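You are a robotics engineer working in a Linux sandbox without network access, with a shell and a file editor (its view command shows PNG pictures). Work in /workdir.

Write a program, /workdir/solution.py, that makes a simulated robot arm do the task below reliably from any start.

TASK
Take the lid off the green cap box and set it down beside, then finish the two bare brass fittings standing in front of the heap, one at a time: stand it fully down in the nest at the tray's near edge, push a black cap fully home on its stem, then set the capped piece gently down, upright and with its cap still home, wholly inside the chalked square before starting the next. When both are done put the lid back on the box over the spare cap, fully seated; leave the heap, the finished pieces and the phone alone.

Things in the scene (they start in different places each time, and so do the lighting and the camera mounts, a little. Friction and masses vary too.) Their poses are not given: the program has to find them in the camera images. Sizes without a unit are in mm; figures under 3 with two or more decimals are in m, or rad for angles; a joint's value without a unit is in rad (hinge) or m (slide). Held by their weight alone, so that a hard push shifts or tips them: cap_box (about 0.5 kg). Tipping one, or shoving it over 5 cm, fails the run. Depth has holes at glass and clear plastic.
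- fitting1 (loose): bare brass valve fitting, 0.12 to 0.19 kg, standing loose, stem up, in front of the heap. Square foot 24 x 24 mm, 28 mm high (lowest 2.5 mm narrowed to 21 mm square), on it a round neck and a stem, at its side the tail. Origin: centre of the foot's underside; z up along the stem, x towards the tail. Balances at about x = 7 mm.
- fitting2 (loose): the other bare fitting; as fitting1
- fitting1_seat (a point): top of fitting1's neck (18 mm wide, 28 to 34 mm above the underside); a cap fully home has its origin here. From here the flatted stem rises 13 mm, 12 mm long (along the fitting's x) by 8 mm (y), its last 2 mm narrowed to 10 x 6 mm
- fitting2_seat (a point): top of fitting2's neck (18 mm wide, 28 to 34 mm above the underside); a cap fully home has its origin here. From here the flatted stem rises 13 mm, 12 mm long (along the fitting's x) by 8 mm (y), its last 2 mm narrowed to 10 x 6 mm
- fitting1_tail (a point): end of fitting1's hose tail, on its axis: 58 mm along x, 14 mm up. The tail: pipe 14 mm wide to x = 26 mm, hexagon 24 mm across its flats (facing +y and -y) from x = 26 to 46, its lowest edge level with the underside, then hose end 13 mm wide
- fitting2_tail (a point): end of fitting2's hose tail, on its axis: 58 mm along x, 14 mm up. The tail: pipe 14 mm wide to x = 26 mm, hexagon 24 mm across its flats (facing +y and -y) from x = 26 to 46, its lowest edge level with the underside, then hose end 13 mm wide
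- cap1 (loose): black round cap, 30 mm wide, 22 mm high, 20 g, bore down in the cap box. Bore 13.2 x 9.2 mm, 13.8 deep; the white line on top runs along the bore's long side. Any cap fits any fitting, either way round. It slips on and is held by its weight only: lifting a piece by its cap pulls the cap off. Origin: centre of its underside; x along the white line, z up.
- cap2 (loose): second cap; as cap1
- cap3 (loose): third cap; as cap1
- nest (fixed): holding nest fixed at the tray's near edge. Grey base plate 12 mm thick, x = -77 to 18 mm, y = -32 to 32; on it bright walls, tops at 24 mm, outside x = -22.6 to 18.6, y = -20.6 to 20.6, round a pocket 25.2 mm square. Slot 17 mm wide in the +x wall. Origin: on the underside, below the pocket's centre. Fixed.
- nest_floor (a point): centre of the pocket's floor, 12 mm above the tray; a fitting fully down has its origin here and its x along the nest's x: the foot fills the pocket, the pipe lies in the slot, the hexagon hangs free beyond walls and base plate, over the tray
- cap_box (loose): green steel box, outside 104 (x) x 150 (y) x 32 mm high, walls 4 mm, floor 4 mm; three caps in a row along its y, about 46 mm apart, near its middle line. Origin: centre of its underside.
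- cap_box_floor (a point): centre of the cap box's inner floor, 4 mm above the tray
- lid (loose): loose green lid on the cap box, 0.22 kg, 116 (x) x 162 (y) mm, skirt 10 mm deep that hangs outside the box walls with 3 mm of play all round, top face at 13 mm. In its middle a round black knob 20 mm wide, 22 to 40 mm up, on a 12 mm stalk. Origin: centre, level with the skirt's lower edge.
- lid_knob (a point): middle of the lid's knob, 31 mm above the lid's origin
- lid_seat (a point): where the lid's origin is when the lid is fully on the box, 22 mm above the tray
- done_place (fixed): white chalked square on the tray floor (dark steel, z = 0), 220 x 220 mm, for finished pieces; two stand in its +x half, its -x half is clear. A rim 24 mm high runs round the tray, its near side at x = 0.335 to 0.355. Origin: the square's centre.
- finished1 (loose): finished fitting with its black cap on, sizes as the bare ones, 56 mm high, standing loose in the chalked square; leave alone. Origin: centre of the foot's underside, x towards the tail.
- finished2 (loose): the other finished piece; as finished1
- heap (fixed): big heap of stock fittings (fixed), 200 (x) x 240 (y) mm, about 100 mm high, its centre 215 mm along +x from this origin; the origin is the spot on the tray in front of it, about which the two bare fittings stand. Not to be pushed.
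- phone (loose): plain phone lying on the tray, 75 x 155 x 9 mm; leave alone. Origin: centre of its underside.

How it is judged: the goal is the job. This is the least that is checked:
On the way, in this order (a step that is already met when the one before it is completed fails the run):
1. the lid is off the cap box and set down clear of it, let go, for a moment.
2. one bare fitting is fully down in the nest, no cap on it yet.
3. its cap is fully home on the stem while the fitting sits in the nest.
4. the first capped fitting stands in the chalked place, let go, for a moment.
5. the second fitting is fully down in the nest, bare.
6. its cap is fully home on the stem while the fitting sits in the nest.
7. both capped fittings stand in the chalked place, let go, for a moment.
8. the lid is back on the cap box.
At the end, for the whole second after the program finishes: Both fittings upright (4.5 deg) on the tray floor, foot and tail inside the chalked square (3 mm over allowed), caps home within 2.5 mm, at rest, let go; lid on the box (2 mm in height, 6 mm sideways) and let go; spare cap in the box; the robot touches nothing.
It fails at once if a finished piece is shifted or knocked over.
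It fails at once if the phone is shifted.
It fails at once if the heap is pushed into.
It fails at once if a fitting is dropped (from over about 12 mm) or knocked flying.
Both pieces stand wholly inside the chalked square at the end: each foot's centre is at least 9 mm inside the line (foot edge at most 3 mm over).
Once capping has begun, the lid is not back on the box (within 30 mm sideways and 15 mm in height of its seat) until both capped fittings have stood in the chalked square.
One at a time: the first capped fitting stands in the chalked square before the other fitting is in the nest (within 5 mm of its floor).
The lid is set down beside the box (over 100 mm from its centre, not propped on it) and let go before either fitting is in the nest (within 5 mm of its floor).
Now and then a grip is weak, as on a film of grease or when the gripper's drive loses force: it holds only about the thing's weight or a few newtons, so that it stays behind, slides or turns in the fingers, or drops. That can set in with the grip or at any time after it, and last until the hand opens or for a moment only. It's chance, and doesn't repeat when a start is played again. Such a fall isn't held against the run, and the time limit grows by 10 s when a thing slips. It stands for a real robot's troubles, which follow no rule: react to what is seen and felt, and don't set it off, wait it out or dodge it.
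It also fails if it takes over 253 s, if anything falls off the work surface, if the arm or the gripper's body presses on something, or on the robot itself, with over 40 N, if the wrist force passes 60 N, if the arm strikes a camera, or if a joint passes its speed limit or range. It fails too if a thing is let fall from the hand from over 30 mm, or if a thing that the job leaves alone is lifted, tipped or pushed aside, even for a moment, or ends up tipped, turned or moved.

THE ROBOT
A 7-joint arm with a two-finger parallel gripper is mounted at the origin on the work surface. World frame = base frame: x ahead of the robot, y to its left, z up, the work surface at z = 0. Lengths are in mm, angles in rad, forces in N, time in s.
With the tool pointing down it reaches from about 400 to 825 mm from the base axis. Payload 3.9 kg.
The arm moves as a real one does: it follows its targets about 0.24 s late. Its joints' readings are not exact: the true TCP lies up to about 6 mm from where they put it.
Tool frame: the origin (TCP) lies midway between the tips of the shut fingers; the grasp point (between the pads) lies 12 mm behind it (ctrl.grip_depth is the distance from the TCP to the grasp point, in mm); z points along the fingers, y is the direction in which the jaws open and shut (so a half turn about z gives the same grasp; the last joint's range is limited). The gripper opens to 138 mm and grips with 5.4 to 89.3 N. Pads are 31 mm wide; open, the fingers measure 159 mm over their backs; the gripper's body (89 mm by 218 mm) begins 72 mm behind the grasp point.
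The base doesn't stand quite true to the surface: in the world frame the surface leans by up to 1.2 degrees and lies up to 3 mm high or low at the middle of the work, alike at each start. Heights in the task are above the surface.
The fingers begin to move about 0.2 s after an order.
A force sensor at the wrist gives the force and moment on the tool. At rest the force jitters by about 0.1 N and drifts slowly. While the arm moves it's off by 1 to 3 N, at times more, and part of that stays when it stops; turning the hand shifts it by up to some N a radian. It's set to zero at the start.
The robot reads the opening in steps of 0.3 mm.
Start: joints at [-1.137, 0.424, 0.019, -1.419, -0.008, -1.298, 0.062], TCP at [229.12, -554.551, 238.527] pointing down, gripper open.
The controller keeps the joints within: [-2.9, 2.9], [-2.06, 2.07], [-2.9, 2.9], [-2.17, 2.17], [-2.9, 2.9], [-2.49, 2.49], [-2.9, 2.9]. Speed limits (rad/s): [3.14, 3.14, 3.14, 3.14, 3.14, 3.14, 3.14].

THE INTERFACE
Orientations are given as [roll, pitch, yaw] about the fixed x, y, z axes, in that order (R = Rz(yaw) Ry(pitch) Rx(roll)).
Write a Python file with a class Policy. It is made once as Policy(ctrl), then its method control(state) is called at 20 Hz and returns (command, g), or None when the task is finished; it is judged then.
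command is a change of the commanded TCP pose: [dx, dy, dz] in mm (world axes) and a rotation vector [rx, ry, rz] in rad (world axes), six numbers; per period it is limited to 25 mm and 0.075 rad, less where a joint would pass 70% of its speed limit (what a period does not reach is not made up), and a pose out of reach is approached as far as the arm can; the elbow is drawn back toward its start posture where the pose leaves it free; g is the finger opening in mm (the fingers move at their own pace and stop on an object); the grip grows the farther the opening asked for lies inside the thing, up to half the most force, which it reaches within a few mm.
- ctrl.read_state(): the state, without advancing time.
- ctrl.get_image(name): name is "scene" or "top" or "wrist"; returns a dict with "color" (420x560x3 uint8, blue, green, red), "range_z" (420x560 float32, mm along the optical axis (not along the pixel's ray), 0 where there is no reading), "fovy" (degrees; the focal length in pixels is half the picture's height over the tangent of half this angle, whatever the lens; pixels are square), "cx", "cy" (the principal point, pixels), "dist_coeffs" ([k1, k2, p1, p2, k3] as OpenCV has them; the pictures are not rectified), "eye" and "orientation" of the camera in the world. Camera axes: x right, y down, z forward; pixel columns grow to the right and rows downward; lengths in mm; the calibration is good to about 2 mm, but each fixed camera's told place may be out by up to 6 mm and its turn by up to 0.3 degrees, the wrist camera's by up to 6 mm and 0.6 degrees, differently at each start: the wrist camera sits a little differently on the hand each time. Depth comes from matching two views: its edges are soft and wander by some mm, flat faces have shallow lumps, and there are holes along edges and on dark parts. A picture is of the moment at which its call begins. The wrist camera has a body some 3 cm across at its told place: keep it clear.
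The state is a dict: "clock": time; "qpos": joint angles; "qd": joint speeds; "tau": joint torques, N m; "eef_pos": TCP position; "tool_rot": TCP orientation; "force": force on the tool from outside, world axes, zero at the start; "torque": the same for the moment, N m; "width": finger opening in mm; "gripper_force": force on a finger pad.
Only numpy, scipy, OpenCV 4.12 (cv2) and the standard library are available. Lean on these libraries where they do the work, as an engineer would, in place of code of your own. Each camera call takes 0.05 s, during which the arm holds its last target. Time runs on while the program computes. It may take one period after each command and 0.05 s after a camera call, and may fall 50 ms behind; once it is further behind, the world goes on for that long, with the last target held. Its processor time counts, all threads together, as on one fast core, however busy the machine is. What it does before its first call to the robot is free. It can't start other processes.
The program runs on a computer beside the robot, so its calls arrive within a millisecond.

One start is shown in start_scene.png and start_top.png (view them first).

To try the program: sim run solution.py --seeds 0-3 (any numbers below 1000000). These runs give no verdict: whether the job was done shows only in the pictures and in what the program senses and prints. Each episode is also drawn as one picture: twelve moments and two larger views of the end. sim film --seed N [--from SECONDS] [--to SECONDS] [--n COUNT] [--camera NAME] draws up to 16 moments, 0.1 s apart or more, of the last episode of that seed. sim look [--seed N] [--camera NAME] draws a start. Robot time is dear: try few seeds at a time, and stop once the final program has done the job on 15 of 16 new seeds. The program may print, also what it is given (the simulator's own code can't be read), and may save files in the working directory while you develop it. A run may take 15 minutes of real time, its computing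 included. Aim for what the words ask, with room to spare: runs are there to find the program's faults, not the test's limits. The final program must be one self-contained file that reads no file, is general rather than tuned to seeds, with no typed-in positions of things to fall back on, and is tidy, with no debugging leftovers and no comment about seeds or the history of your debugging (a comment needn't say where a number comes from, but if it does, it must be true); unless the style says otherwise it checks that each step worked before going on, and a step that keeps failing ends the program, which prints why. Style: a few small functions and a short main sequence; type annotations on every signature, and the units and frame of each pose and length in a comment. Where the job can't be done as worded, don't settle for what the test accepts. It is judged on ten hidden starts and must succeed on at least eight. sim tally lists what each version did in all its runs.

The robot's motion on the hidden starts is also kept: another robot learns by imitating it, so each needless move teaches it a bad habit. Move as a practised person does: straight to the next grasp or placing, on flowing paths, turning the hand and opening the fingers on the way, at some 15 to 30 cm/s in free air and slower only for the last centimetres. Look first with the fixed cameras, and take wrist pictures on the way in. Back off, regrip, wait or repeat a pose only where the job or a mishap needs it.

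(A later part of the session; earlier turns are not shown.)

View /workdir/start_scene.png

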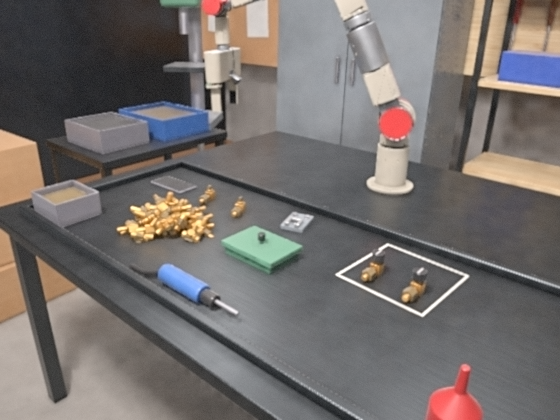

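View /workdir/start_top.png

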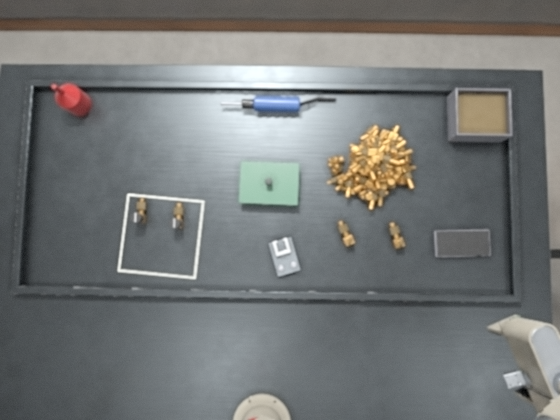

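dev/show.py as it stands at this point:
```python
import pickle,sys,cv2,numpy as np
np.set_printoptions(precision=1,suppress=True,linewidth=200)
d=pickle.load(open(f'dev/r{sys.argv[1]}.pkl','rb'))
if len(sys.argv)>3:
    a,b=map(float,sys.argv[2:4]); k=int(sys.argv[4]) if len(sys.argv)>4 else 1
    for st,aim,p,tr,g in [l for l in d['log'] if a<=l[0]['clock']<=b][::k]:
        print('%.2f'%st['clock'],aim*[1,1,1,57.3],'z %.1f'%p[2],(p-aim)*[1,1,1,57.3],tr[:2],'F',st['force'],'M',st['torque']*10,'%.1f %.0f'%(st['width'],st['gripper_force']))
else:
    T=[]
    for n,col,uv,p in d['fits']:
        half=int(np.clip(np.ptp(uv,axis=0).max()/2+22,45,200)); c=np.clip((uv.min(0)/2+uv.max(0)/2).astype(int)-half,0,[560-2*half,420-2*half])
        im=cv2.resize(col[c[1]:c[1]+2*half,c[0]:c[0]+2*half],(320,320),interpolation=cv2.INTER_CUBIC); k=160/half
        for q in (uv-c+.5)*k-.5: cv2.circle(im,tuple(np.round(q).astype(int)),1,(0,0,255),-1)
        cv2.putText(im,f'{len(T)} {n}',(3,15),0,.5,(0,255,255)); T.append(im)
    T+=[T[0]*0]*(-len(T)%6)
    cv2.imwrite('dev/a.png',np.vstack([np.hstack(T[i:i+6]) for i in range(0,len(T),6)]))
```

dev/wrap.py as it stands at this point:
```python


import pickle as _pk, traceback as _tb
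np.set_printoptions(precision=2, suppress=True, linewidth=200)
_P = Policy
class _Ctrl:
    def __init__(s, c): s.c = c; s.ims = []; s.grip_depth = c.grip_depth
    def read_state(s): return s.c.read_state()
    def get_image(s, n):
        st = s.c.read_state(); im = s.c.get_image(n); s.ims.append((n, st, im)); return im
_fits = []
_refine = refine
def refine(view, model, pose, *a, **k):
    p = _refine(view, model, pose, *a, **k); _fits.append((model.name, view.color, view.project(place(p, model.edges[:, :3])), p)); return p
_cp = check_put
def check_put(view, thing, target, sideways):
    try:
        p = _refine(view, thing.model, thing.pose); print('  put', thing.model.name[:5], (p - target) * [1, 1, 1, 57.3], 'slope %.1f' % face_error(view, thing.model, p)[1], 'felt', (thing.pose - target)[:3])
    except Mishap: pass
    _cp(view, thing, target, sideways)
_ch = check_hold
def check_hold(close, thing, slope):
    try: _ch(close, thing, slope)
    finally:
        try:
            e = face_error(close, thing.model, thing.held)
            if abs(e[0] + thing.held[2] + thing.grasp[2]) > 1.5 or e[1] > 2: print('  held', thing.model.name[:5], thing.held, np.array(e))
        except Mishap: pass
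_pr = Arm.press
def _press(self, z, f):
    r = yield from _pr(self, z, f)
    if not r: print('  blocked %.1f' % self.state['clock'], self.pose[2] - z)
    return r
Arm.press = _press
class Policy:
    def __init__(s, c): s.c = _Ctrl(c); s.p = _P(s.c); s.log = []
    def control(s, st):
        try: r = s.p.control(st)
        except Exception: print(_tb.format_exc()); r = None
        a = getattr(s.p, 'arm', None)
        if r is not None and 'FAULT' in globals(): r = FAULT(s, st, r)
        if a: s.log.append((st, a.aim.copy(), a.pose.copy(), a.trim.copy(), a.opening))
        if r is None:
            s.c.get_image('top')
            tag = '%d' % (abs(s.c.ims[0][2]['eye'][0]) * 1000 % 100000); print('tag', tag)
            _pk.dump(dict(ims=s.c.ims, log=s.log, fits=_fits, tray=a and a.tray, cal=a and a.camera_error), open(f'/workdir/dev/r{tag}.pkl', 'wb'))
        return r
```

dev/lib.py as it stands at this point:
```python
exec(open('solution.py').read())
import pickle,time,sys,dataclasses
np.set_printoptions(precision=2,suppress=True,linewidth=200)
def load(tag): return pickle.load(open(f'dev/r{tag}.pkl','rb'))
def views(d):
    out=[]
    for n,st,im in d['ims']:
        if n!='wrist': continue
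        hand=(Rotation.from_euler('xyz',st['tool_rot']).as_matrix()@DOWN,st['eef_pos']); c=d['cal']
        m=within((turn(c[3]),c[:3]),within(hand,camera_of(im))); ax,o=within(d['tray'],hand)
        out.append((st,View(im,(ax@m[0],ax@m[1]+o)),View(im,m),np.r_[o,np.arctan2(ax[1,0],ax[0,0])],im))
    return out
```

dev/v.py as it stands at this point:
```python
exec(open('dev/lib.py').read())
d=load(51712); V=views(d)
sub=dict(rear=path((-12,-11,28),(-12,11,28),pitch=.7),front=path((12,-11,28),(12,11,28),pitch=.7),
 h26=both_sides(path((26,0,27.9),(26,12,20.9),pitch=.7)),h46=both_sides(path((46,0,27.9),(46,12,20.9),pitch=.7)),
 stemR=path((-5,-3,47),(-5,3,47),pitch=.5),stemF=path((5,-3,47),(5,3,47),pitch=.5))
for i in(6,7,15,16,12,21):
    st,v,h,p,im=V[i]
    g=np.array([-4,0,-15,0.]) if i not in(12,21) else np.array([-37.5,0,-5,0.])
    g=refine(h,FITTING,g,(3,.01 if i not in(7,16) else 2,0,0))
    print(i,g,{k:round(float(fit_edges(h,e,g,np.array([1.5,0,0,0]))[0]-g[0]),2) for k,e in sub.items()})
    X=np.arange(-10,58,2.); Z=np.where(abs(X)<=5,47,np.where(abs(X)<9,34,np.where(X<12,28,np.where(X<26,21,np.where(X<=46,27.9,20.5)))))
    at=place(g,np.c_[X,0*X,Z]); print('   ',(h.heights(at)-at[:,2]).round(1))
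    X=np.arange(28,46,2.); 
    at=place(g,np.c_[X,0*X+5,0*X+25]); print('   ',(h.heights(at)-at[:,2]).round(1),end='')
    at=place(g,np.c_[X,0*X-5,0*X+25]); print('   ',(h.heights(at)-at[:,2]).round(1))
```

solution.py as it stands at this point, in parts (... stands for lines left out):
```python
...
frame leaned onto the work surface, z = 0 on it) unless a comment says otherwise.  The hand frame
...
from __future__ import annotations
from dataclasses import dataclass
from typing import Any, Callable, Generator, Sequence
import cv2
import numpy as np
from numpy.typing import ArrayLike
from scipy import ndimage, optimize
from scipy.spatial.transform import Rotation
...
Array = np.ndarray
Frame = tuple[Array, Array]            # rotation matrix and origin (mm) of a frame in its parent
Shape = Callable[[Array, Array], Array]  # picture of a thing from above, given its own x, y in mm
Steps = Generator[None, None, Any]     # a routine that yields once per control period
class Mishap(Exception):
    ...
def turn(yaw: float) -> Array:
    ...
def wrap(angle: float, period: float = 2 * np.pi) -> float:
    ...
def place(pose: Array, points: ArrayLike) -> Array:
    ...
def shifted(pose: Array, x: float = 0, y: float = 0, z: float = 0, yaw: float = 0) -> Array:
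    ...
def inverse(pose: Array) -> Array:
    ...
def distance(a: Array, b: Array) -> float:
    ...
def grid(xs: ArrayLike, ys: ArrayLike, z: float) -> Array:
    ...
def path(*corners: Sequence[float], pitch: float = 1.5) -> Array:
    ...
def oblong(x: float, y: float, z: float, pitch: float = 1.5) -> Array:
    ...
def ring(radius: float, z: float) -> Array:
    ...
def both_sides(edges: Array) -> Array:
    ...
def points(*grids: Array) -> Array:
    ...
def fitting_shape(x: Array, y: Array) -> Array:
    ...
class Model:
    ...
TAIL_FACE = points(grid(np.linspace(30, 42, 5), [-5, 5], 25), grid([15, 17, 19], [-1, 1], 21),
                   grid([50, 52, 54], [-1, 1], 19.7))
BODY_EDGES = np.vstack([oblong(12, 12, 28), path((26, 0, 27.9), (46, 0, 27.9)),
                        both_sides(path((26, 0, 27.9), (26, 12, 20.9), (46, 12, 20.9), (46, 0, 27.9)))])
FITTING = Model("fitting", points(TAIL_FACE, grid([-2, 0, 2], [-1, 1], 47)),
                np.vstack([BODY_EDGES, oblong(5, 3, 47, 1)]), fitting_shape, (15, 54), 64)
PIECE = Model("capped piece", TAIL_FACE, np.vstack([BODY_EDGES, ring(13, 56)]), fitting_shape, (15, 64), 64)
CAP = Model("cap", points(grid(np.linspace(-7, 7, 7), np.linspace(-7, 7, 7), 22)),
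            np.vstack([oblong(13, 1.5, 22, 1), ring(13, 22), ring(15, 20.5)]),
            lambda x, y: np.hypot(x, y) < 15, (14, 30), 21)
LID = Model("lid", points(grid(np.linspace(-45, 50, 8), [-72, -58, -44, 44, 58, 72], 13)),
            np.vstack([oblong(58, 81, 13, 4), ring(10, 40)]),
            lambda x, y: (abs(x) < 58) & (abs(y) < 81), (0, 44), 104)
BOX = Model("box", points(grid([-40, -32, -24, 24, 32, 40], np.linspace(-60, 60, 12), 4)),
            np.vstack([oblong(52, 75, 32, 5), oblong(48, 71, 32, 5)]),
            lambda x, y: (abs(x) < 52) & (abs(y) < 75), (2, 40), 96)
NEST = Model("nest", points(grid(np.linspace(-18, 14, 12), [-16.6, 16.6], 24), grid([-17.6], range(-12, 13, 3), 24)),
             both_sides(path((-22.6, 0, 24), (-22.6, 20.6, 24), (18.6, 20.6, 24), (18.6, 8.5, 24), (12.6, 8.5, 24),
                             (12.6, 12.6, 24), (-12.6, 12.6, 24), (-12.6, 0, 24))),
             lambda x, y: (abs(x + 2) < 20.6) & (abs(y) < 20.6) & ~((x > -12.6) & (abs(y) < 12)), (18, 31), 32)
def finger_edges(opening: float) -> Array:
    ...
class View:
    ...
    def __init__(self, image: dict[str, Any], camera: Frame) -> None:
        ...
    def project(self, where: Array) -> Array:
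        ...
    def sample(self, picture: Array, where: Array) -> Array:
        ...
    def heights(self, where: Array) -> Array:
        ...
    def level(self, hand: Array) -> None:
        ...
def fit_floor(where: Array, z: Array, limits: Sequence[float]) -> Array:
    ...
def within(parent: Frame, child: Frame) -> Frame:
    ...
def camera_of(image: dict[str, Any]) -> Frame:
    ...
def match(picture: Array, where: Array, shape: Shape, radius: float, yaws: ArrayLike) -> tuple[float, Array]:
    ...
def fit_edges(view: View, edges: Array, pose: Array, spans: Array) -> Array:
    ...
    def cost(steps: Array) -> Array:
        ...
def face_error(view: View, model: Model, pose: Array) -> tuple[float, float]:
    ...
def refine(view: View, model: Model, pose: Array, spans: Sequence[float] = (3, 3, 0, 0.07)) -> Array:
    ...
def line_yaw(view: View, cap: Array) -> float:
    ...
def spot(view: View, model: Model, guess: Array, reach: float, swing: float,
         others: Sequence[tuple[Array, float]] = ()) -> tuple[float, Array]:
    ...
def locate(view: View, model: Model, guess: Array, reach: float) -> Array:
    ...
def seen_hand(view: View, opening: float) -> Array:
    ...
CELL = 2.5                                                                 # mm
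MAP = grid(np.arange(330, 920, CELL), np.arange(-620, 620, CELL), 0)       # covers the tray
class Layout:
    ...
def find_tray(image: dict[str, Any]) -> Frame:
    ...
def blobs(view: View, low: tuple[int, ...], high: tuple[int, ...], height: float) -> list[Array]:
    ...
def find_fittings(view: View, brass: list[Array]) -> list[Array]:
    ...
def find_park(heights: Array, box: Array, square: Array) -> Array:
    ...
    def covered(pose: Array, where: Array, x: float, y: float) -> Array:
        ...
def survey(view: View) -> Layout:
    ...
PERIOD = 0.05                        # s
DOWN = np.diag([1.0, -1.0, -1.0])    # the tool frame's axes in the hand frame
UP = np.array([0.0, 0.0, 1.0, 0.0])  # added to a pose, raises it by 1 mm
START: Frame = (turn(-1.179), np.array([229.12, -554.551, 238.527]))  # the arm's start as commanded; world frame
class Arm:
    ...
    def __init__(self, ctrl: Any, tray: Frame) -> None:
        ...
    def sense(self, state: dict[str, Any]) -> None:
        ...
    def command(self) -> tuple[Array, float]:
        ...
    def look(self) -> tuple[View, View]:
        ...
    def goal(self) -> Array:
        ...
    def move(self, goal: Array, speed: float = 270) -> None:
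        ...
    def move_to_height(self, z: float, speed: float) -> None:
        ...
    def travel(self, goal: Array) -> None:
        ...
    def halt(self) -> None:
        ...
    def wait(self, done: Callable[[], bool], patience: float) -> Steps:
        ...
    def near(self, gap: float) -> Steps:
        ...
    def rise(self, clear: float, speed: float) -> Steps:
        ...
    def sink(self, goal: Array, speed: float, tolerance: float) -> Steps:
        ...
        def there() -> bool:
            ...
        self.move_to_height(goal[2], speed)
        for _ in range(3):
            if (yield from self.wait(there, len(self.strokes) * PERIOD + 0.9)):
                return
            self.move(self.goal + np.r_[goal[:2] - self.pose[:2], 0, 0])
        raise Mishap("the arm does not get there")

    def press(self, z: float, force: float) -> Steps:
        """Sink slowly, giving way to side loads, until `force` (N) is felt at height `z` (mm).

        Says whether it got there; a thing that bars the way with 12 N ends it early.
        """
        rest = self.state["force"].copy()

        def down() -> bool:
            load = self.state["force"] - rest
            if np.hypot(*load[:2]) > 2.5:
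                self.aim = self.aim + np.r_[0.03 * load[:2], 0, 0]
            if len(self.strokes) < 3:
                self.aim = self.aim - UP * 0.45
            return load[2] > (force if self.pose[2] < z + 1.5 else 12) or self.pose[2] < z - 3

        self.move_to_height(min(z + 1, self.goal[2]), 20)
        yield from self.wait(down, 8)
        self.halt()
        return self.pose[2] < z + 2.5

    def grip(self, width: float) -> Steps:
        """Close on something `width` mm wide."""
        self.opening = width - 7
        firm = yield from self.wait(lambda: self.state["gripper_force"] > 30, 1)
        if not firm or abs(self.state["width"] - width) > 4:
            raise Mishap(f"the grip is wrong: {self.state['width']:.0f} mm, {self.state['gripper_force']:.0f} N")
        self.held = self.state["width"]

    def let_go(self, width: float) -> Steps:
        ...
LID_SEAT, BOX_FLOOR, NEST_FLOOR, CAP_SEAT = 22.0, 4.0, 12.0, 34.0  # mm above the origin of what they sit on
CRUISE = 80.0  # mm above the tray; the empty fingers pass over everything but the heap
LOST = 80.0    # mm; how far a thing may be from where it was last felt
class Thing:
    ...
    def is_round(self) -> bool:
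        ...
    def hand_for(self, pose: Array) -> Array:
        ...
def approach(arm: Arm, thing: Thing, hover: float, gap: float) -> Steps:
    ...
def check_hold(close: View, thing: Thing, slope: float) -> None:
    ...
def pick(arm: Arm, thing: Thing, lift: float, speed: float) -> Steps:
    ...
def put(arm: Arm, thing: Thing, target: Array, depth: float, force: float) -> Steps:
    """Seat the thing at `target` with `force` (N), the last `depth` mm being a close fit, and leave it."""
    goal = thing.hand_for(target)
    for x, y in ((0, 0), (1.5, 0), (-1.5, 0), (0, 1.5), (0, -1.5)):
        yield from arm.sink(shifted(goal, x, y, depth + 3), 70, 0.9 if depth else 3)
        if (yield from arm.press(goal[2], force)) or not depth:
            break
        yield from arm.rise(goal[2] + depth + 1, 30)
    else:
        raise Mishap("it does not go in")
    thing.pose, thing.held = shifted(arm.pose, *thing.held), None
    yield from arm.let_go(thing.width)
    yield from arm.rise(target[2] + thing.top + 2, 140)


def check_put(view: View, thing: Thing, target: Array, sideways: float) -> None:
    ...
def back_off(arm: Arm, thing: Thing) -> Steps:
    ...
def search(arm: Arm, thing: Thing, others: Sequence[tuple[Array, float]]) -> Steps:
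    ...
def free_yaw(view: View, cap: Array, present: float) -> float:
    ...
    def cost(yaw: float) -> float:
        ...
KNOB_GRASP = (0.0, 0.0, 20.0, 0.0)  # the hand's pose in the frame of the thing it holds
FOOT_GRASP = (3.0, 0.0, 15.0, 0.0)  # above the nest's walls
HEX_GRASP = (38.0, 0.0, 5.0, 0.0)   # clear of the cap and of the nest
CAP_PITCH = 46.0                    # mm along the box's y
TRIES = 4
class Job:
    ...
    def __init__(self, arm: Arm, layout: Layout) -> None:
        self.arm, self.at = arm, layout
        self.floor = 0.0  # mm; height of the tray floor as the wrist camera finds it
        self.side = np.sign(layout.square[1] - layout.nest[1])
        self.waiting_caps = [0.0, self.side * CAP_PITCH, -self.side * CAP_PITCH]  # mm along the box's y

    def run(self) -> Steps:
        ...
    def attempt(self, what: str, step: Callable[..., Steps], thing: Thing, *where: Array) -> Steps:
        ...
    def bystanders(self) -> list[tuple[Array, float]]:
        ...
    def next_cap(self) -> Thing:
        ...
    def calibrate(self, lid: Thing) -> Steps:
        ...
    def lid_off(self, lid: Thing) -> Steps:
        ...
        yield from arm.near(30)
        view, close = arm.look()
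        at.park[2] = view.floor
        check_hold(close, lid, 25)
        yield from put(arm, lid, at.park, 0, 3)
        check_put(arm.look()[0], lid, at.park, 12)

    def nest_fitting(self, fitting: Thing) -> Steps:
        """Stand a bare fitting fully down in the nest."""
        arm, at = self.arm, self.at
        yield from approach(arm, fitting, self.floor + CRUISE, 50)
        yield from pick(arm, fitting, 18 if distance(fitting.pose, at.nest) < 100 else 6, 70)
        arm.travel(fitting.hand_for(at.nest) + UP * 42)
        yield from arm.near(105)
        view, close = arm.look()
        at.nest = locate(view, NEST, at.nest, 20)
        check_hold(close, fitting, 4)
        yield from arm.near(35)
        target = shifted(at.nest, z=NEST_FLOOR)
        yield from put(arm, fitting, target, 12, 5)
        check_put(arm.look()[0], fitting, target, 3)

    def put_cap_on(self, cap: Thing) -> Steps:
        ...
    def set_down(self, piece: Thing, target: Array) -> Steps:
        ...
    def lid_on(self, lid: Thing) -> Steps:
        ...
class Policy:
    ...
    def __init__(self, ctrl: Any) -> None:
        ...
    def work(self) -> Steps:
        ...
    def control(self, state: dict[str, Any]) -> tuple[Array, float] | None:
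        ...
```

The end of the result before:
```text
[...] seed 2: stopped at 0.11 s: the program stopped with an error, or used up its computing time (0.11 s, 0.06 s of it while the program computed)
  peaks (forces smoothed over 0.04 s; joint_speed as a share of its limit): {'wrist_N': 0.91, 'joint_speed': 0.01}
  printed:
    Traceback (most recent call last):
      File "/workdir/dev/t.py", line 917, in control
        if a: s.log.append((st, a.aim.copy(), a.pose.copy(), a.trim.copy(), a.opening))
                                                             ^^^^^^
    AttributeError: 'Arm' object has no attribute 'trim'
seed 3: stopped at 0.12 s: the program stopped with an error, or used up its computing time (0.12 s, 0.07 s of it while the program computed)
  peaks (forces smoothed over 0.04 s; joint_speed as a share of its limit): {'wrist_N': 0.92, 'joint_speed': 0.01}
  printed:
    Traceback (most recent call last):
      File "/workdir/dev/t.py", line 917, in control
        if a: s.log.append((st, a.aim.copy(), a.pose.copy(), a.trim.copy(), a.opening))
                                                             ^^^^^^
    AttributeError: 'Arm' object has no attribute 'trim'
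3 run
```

```bash
cd /workdir; sed -i 's/a.trim.copy()/np.zeros(2)/' dev/wrap.py; cat solution.py dev/wrap.py > dev/t.py; sim run dev/t.py --seeds 1-3
```

```text
seed 1: ran (65.48 s, 0.28 s of it while the program computed)
  peaks (forces smoothed over 0.04 s; joint_speed as a share of its limit): {'wrist_N': 24.47, 'joint_speed': 0.16}
  printed:
      put lid [ 0.76  0.3   0.21 -0.03] slope 0.4 felt [ 0.16 -0.02  0.31]
      blocked 16.4 11.833539178259375
      blocked 18.1 11.913849936351792
      blocked 20.3 11.463782874998056
      blocked 22.2 11.816938362181123
      blocked 24.6 11.82484577402241
    25.3 s, trying to nest the fitting: it does not go in
      held fitti [ -2.59   0.   -16.68   0.  ] [0.   2.26]
      blocked 36.6 9.469255872266697
      blocked 38.7 9.373704751154271
      blocked 40.3 9.559288291900923
      blocked 42.6 9.431026477081076
      blocked 44.7 9.440701374783636
    45.4 s, trying to nest the fitting: it does not go in
    54.9 s, trying to nest the fitting: the nest is not in sight
    64.1 s, trying to nest the fitting: the nest is not in sight
    Giving up: could not nest the fitting in 4 tries.
    tag 33025
seed 2: ran (44.89 s, 0.29 s of it while the program computed)
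  peaks (forces smoothed over 0.04 s; joint_speed as a share of its limit): {'wrist_N': 5.74, 'joint_speed': 0.16}
  printed:
      put lid [-0.25  0.39 -0.07 -0.51] slope 0.2 felt [ 0.09  0.02 -0.22]
    14.9 s, trying to nest the fitting: the nest is not in sight
    24.2 s, trying to nest the fitting: the nest is not in sight
    33.9 s, trying to nest the fitting: the nest is not in sight
    43.5 s, trying to nest the fitting: the nest is not in sight
    Giving up: could not nest the fitting in 4 tries.
    tag 44199
seed 3: ran (45.54 s, 0.34 s of it while the program computed)
  peaks (forces smoothed over 0.04 s; joint_speed as a share of its limit): {'wrist_N': 7.21, 'joint_speed': 0.15}
  printed:
      put lid [ 0.13  0.27 -0.11 -0.72] slope 0.2 felt [ 0.06 -0.01 -0.35]
    14.8 s, trying to nest the fitting: the nest is not in sight
    24.6 s, trying to nest the fitting: the nest is not in sight
    34.3 s, trying to nest the fitting: the nest is not in sight
    44.1 s, trying to nest the fitting: the nest is not in sight
    Giving up: could not nest the fitting in 4 tries.
    tag 58295
seed 1 drawn, picture: /workdir/pics/film_14_1.png
seed 2 drawn, picture: /workdir/pics/film_14_2.png
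seed 3 drawn, picture: /workdir/pics/film_14_3.png
3 run
```

```bash
cd /workdir; cat > dev/ims.py <<'E'
import pickle,sys,cv2,numpy as np
T=[]
for a in sys.argv[1:]:
    tag,lo,hi=a.split(':')
    for n,st,im in pickle.load(open(f'dev/r{tag}.pkl','rb'))['ims']:
        if float(lo)<=st['clock']<=float(hi):
            c=im['color'].copy(); cv2.putText(c,f"{tag} {st['clock']:.1f} {st['eef_pos'].round()}",(5,400),0,.7,(0,255,0)); T.append(c[:420])
T+=[T[0]*0]*(-len(T)%3)
cv2.imwrite('dev/b.png',np.vstack([np.hstack(T[k:k+3]) for k in range(0,len(T),3)]))
E
python3 dev/ims.py 33025:14:16 44199:14:15 58295:14:15; python3 dev/show.py 33025
```

View /workdir/dev/b.png

View /workdir/dev/a.png

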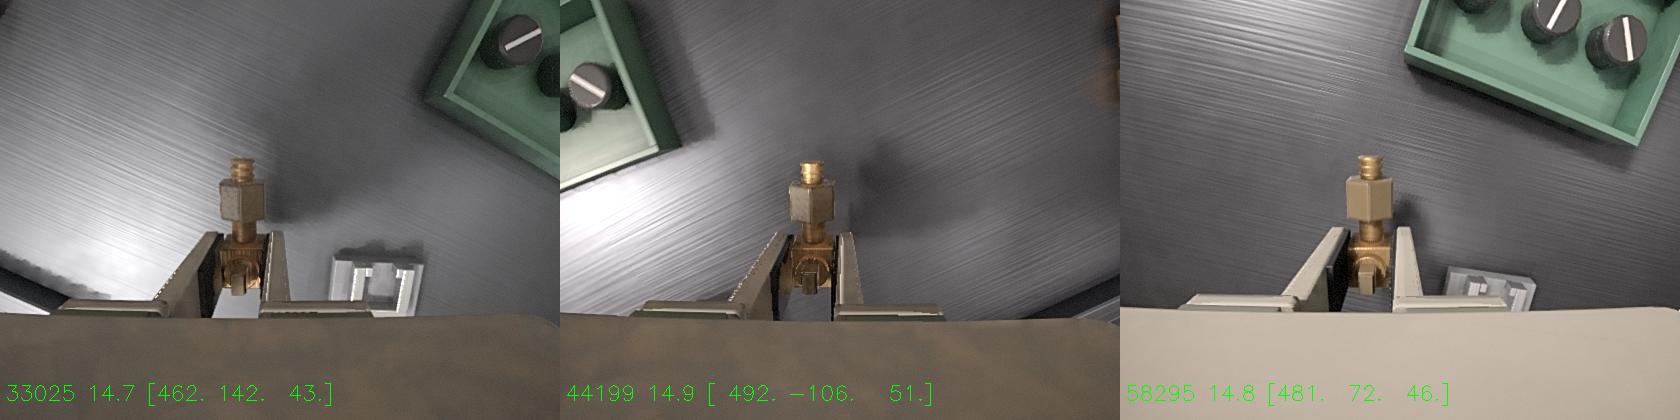

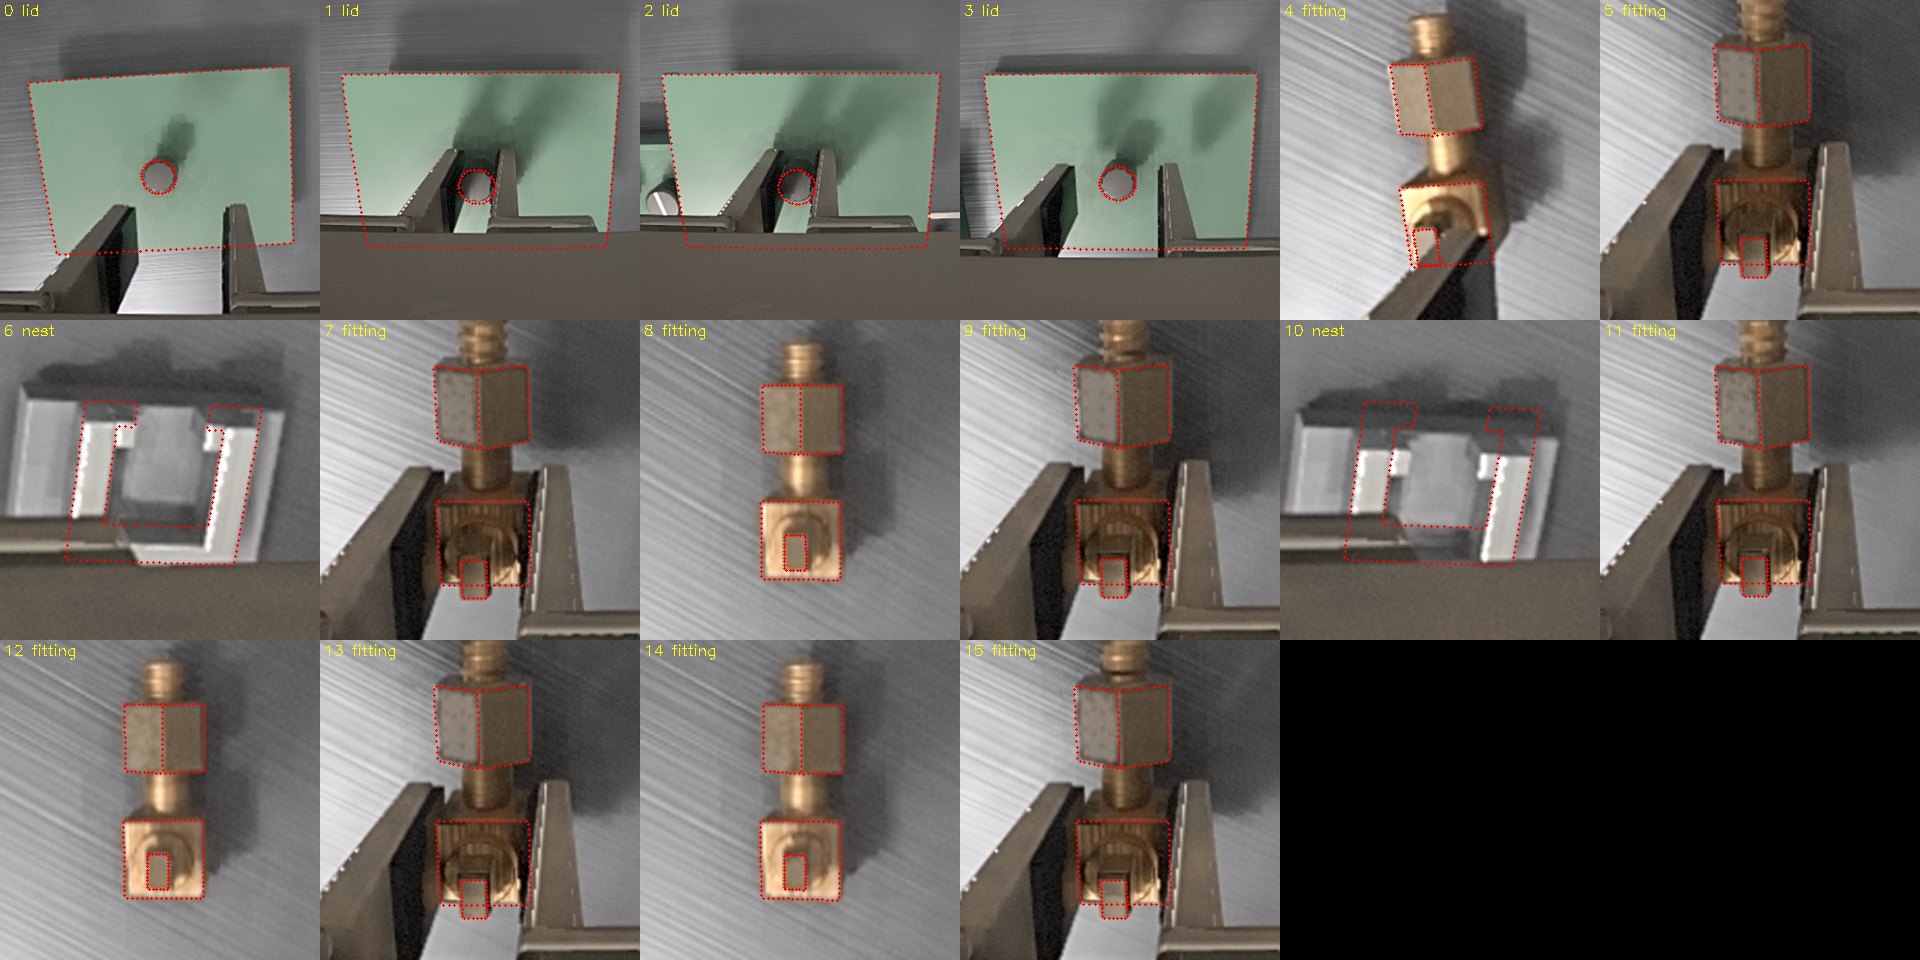

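```bash
cd /workdir; python3 - <<'E'
s=open('solution.py').read()
s=s.replace('''        arm, at = self.arm, self.at
        yield from approach(arm, fitting, self.floor + CRUISE, 50)
''','''        arm, at = self.arm, self.at
        if not self.nest_sighted:
            yield from self.sight_nest(fitting.pose)
        yield from approach(arm, fitting, self.floor + CRUISE, 50)
''')
s=s.replace('''        yield from arm.near(105)
        view, close = arm.look()
        at.nest = locate(view, NEST, at.nest, 20)
        check_hold(close, fitting, 4)
        yield from arm.near(35)
''','''        yield from arm.near(50)
        check_hold(arm.look()[1], fitting, 4)
        yield from arm.near(35)
''')
s=s.replace('''    def nest_fitting(''','''    def sight_nest(self, fitting: Array) -> Steps:
        """Locate the nest in passing, on a curve towards the fitting; a full hand would hide it."""
        arm = self.arm
        via = np.r_[self.at.nest[:2] + [15, 0], self.floor + CRUISE + 15, fitting[3] / 2]
        arm.travel(via)
        yield from arm.wait(lambda: len(arm.strokes) < 9, 8)
        arm.travel(fitting + UP * CRUISE)
        yield from arm.wait(lambda: distance(arm.pose, via) < 20 or (arm.pose[1] - via[1]) * self.side < -45, 2)
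        self.at.nest = locate(arm.look()[0], NEST, self.at.nest, 20)
        self.nest_sighted = True

    def nest_fitting(''')
s=s.replace("distance(arm.pose, via) < 20 or (arm.pose[1] - via[1]) * self.side < -45, 2)","(arm.pose[1] - via[1]) * self.side < -50, 2)")
s=s.replace("        self.side = np.sign","        self.nest_sighted = False\n        self.side = np.sign")
open('solution.py','w').write(s)
E
cat solution.py dev/wrap.py > dev/t.py; sim run dev/t.py --seeds 1-3
```

```text
seed 1: stopped at 91.58 s: the program stopped with an error, or used up its computing time (91.58 s, 0.13 s of it while the program computed)
  peaks (forces smoothed over 0.04 s; joint_speed as a share of its limit): {'wrist_N': 24.1, 'joint_speed': 0.42}
  printed:
    Traceback (most recent call last):
      File "/workdir/dev/t.py", line 933, in control
        _pk.dump(dict(ims=s.c.ims, log=s.log, fits=_fits, tray=a and a.tray, cal=a and a.camera_error), open(f'/workdir/dev/r{tag}.pkl', 'wb'))
        ~~~~~~~~^^^^^^^^^^^^^^^^^^^^^^^^^^^^^^^^^^^^^^^^^^^^^^^^^^^^^^^^^^^^^^^^^^^^^^^^^^^^^^^^^^^^^^^^^^^^^^^^^^^^^^^^^^^^^^^^^^^^^^^^^^^^^^^
    OSError: [Errno 27] File too large
      put lid [ 0.56 -0.    0.35 -0.08] slope 0.5 felt [ 0.14 -0.02  0.31]
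      put fitti [ 0.44 -0.05 -0.05 -1.12] slope 0.7 felt [ 0.42 -0.41  0.02]
      put cap [-0.24  0.06  0.2   0.78] slope 0.2 felt [ 0.1  -0.01  0.22]
      put cappe [ 0.06 -0.05 -0.09 -0.8 ] slope 0.4 felt [ 0.44 -0.25  0.17]
      blocked 42.9 8.8761185110314
      blocked 45.0 8.910595328922348
      blocked 47.5 9.071087622545651
      blocked 49.7 9.171014257350102
      blocked 52.1 9.121999412862785
    52.8 s, trying to nest the fitting: it does not go in
      put fitti [ 0.22 -0.04 -0.15 -1.47] slope 1.1 felt [ 0.65 -0.26 -0.06]
      put cap [ 0.24  0.32  0.25 -0.31] slope 0.3 felt [0.2  0.01 0.18]
      put cappe [-0.37  0.02 -0.27 -0.06] slope 0.5 felt [ 0.02 -0.02 -0.  ]
      put lid [0.43 0.46 0.13 0.04] slope 0.4 felt [0.07 0.34 0.08]
    tag 33025
seed 2: ran (138.32 s, 0.42 s of it while the program computed)
  peaks (forces smoothed over 0.04 s; joint_speed as a share of its limit): {'wrist_N': 27.56, 'joint_speed': 0.39}
  printed:
      put lid [-0.73  0.48 -0.07  0.1 ] slope 0.1 felt [ 0.08  0.01 -0.16]
    11.5 s, trying to nest the fitting: the nest is not in sight
      blocked 19.8 9.019842997227677
      blocked 22.0 9.44699264944385
      blocked 24.8 7.011562726818152
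      blocked 27.0 9.534541108970636
      put fitti [-2.58 -1.12 -0.19 -0.73] slope 0.3 felt [-2.71 -1.34 -2.23]
      blocked 38.5 9.999284075911142
      put cap [-2.02 -0.86 -0.18 -0.18] slope 0.5 felt [-1.86 -1.25 -0.39]
      put cappe [-0.82 -1.51 -0.39  1.14] slope 0.9 felt [-0.4  -0.27 -0.25]
      blocked 60.2 10.620512803640295
      blocked 62.4 11.10893021769457
      blocked 64.7 8.90535354333381
      blocked 66.8 11.284807770513062
      blocked 69.4 8.577406496919266
    70.2 s, trying to nest the fitting: it does not go in
      blocked 82.5 10.698838048013592
      blocked 84.6 11.243576322900466
      blocked 87.0 8.878444786275914
      blocked 89.1 11.274091950061404
      blocked 91.7 8.585852398277794
    92.5 s, trying to nest the fitting: it does not go in
      blocked 104.7 10.672688770351336
      blocked 107.0 11.163160708543181
      blocked 109.3 8.626658181296932
      blocked 111.4 11.164401846666863
      blocked 114.0 8.456266146636317
    114.8 s, trying to nest the fitting: it does not go in
      blocked 127.2 10.725487325583742
      blocked 129.2 11.185431915373037
      blocked 131.3 8.879814066602052
      blocked 133.4 11.386622505416888
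      blocked 136.1 8.568346969177625
    136.9 s, trying to nest the fitting: it does not go in
    Giving up: could not nest the fitting in 4 tries.
    tag 44199
seed 3: ran (19.75 s, 0.3 s of it while the program computed)
  peaks (forces smoothed over 0.04 s; joint_speed as a share of its limit): {'wrist_N': 4.55, 'joint_speed': 0.22}
  printed:
      put lid [ 0.19  0.09 -0.01 -0.54] slope 0.1 felt [ 0.06 -0.01 -0.05]
    11.3 s, trying to nest the fitting: the nest is not in sight
    13.4 s, trying to nest the fitting: the nest is not in sight
    15.9 s, trying to nest the fitting: the nest is not in sight
    18.4 s, trying to nest the fitting: the nest is not in sight
    Giving up: could not nest the fitting in 4 tries.
    tag 58295
seed 1 drawn, picture: /workdir/pics/film_17_1.png
seed 2 drawn, picture: /workdir/pics/film_17_2.png
seed 3 drawn, picture: /workdir/pics/film_17_3.png
3 run
```

```bash
cd /workdir; ls -la dev/*.pkl; python3 dev/ims.py 58295:11:19.5; python3 dev/show.py 44199; python3 dev/ims.py 58295:11:16.5 44199:11:19.5
```

View /workdir/dev/b.png

```text
-rw-r--r-- 1 agent agent 18910071 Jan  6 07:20 dev/q0.pkl
-rw-r--r-- 1 agent agent 18889143 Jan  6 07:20 dev/q1.pkl
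-rw-r--r-- 1 agent agent 67108864 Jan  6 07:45 dev/r33025.pkl
-rw-r--r-- 1 agent agent 64559892 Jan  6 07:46 dev/r44199.pkl
-rw-r--r-- 1 agent agent 40396409 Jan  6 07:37 dev/r51712.pkl
-rw-r--r-- 1 agent agent 26611834 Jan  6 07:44 dev/r58295.pkl
-rw-r--r-- 1 agent agent  4941022 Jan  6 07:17 dev/s0.pkl
-rw-r--r-- 1 agent agent  4941022 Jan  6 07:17 dev/s1.pkl
-rw-r--r-- 1 agent agent  4941022 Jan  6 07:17 dev/s2.pkl
-rw-r--r-- 1 agent agent  4941022 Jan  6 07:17 dev/s3.pkl
```

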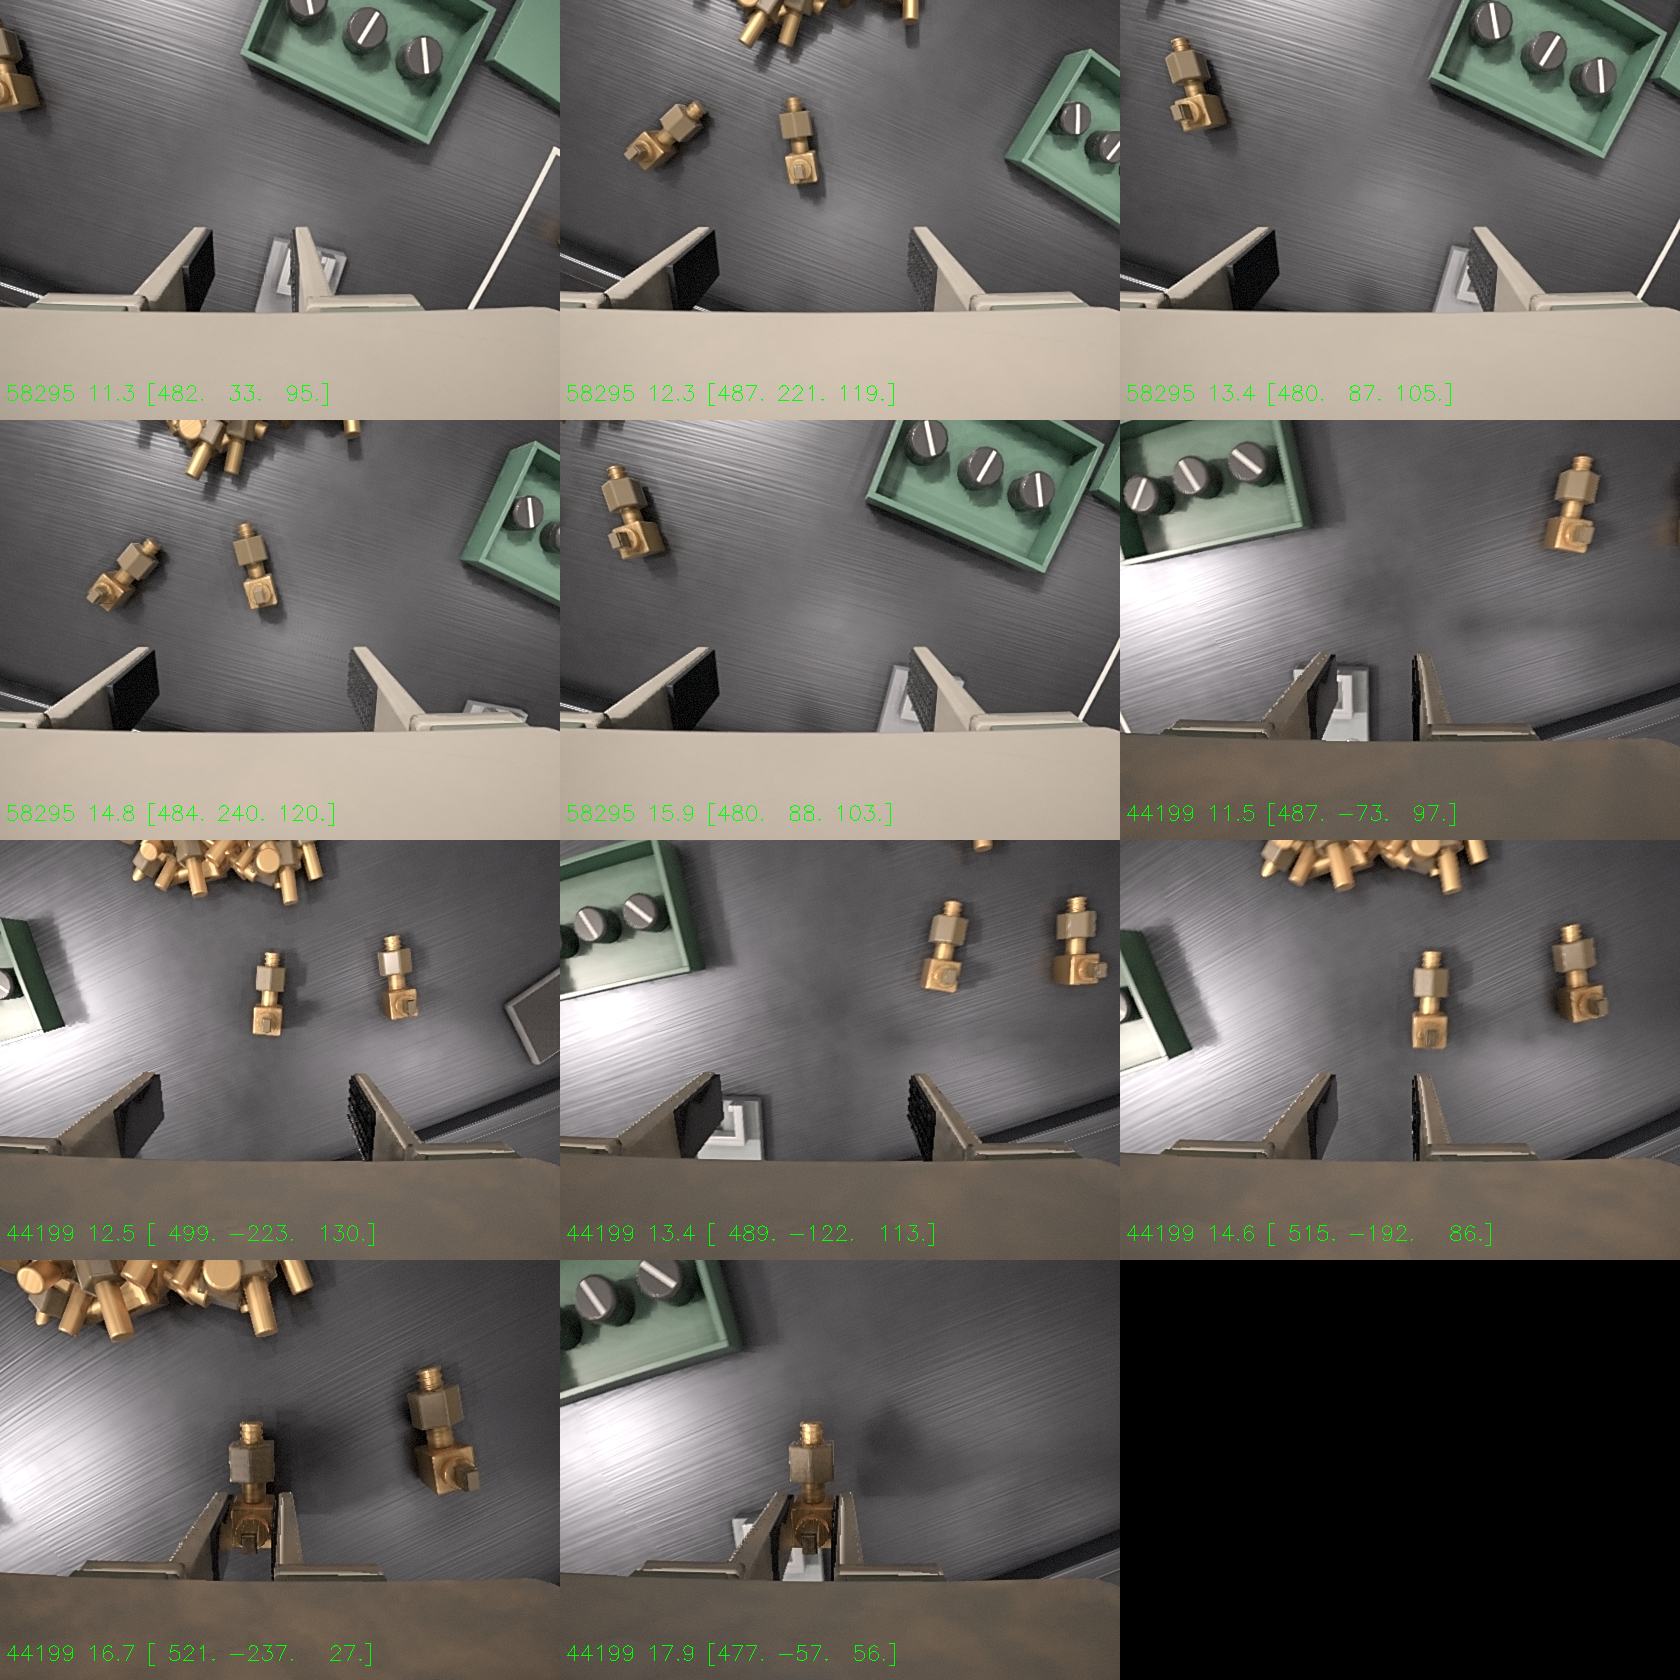

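```bash
cd /workdir; python3 - <<'E'
s=open('solution.py').read()
a=s.index("        arm = self.arm\n        via"); b=s.index("        self.at.nest = locate(arm.look()[0], NEST")
s=s[:a]+'''        arm, gaps = self.arm, [np.inf]
        via = np.r_[self.at.nest[:2] + [10, 0], self.floor + CRUISE + 15, fitting[3] / 2]

        def passing() -> bool:
            gaps.append(distance(arm.pose, via))
            return gaps[-1] < 25 or gaps[-2] < gaps[-1] < 80

        arm.opening = 120
        arm.travel(via)
        yield from arm.wait(lambda: len(arm.strokes) < 8, 8)
        arm.travel(fitting + UP * CRUISE)
        yield from arm.wait(passing, 2)
'''+s[b:]
a=s.index("    def press("); b=s.index("    def grip(")
s=s[:a]+'''    def press(self, z: float, force: float) -> Steps:
        """Sink slowly, giving way to side loads, until `force` (N) is felt at height `z` (mm).

        On the way it pushes with about 9 N at most, and gives up if it stalls.  Says whether it got there.
        """
        rest, heights = self.state["force"].copy(), [np.inf] * 16

        def down() -> bool:
            load, gap = self.state["force"] - rest, self.pose[2] - z
            heights.append(self.pose[2])
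            if np.hypot(*load[:2]) > 2:
                self.aim = self.aim + np.r_[0.03 * load[:2], 0, 0]
            if load[2] > 5:
                self.aim = self.aim + UP * np.clip(self.pose[2] - 2 - self.aim[2], 0, 2)
            speed = np.clip(6 * (self.aim[2] - z), 10, 20) * np.clip((9 - load[2]) / 6, -0.5, 1)
            self.aim = self.aim - UP * speed * PERIOD
            stalled = load[2] > 5 and heights[-16] - heights[-1] < 0.3
            return (load[2] > force and gap < 1.2) or gap < -3 or stalled

        yield from self.wait(down, 12)
        self.halt()
        return self.pose[2] < z + 2

'''+s[b:]
s=s.replace('''        yield from arm.rise(goal[2] + depth + 1, 30)
''','''        yield from arm.rise(goal[2] + depth + 1, 30)
        check_hold(arm.look()[1], thing, 4)
        goal = thing.hand_for(target)
''')
open('solution.py','w').write(s)
w=open('dev/wrap.py').read()
w=w.replace("            _pk.dump(","""            for n, st_, im in s.c.ims: im['range_z'] = (im['range_z'].clip(0, 3000) * 20).astype('u2')
            if len(s.c.ims) > 50: s.c.ims = s.c.ims[:49] + s.c.ims[-1:]; del _fits[45:]
            _pk.dump(""")
open('dev/wrap.py','w').write(w)
l=open('dev/lib.py').read()
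l=l.replace("def load(tag): return pickle.load(open(f'dev/r{tag}.pkl','rb'))","""def load(tag):
    d=pickle.load(open(f'dev/r{tag}.pkl','rb'))
    for n,st,im in d['ims']:
        if im['range_z'].dtype=='u2': im['range_z']=im['range_z'].astype('f4')/20
    return d""")
open('dev/lib.py','w').write(l)
E
cat solution.py dev/wrap.py > dev/t.py; sim run dev/t.py --seeds 1-3
```

```text
seed 1: ran (69.17 s, 0.07 s of it while the program computed)
  peaks (forces smoothed over 0.04 s; joint_speed as a share of its limit): {'wrist_N': 12.14, 'joint_speed': 0.42}
  printed:
      put lid [ 0.59  0.04  0.34 -0.12] slope 0.4 felt [ 0.19 -0.02  0.32]
      put fitti [ 0.45 -0.   -0.18 -1.27] slope 0.5 felt [ 0.51 -0.32  0.  ]
      put cap [-0.19  0.03  0.24  0.75] slope 0.2 felt [ 0.13 -0.02  0.19]
      put cappe [ 0.03  0.1  -0.21 -1.09] slope 1.1 felt [ 0.48 -0.29  0.15]
      put fitti [ 0.3  -0.01 -0.32 -0.01] slope 0.3 felt [ 0.6  -0.23 -0.06]
      put cap [-0.07  0.26  0.07 -0.01] slope 0.2 felt [ 0.1  -0.01  0.21]
      put cappe [-0.41  0.24 -0.14 -0.75] slope 0.7 felt [ 0.1  -0.04  0.08]
      put lid [ 0.39  0.49  0.09 -0.  ] slope 0.3 felt [0.08 0.37 0.05]
    tag 33025
seed 2: ran (70.54 s, 0.14 s of it while the program computed)
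  peaks (forces smoothed over 0.04 s; joint_speed as a share of its limit): {'wrist_N': 13.88, 'joint_speed': 0.4}
  printed:
      put lid [-0.69  0.4  -0.03  0.2 ] slope 0.3 felt [ 0.04  0.03 -0.14]
      put fitti [-0.51 -0.38 -0.38  1.26] slope 0.6 felt [ 0.11  0.   -0.54]
      put cap [ 0.47  0.31 -0.11 -0.58] slope 0.5 felt [ 0.2  -0.03 -0.35]
      put cappe [-0.18  0.72 -0.21 -0.59] slope 0.5 felt [-0.17  0.03 -0.13]
      put fitti [ 0.09 -0.49 -0.24  0.02] slope 0.2 felt [-0.11 -0.08 -0.49]
      put cap [ 0.5   0.16 -0.31  0.  ] slope 0.4 felt [ 0.08 -0.02 -0.44]
      put cappe [ 0.38  1.83 -0.1  -1.76] slope 0.2 felt [ 0.62  0.53 -0.18]
    62.0 s, trying to put the lid back: the lid is not in sight
      put lid [-0.09 -0.33 -0.02  0.44] slope 0.4 felt [ 0.13 -0.51 -0.25]
    tag 44199
seed 3: ran (69.69 s, 0.14 s of it while the program computed)
  peaks (forces smoothed over 0.04 s; joint_speed as a share of its limit): {'wrist_N': 14.5, 'joint_speed': 0.37}
  printed:
      held lid [  1.51   0.   -19.38   0.01] [0.1  2.06]
      put lid [ 0.2   0.11 -0.07 -0.55] slope 0.3 felt [ 0.09 -0.01  0.04]
      put fitti [ 0.61  0.38 -0.01 -0.87] slope 1.2 felt [ 0.01 -0.06  0.01]
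      put cap [-0.37  0.14  0.15  0.75] slope 0.2 felt [-0.01 -0.    0.28]
      put cappe [ 0.06  0.63 -0.25 -1.65] slope 1.0 felt [ 0.31 -0.17 -0.21]
      put fitti [ 0.25  0.39 -0.09 -1.33] slope 0.2 felt [ 0.03 -0.02 -0.26]
      put cap [-0.04  0.11  0.14  0.61] slope 0.2 felt [0.24 0.33 0.18]
      put cappe [ 0.03  0.6  -0.35 -0.7 ] slope 0.3 felt [ 0.12 -0.06 -0.39]
      held lid [ -0.25   0.   -20.37   0.01] [0.01 2.14]
      held lid [ -0.25   0.   -20.35   0.01] [0.  2.3]
      put lid [ 0.74  0.7   0.21 -0.67] slope 0.1 felt [ 0.08  0.49 -0.02]
    tag 58295
seed 1 drawn, picture: /workdir/pics/film_20_1.png
seed 2 drawn, picture: /workdir/pics/film_20_2.png
seed 3 drawn, picture: /workdir/pics/film_20_3.png
3 run
```

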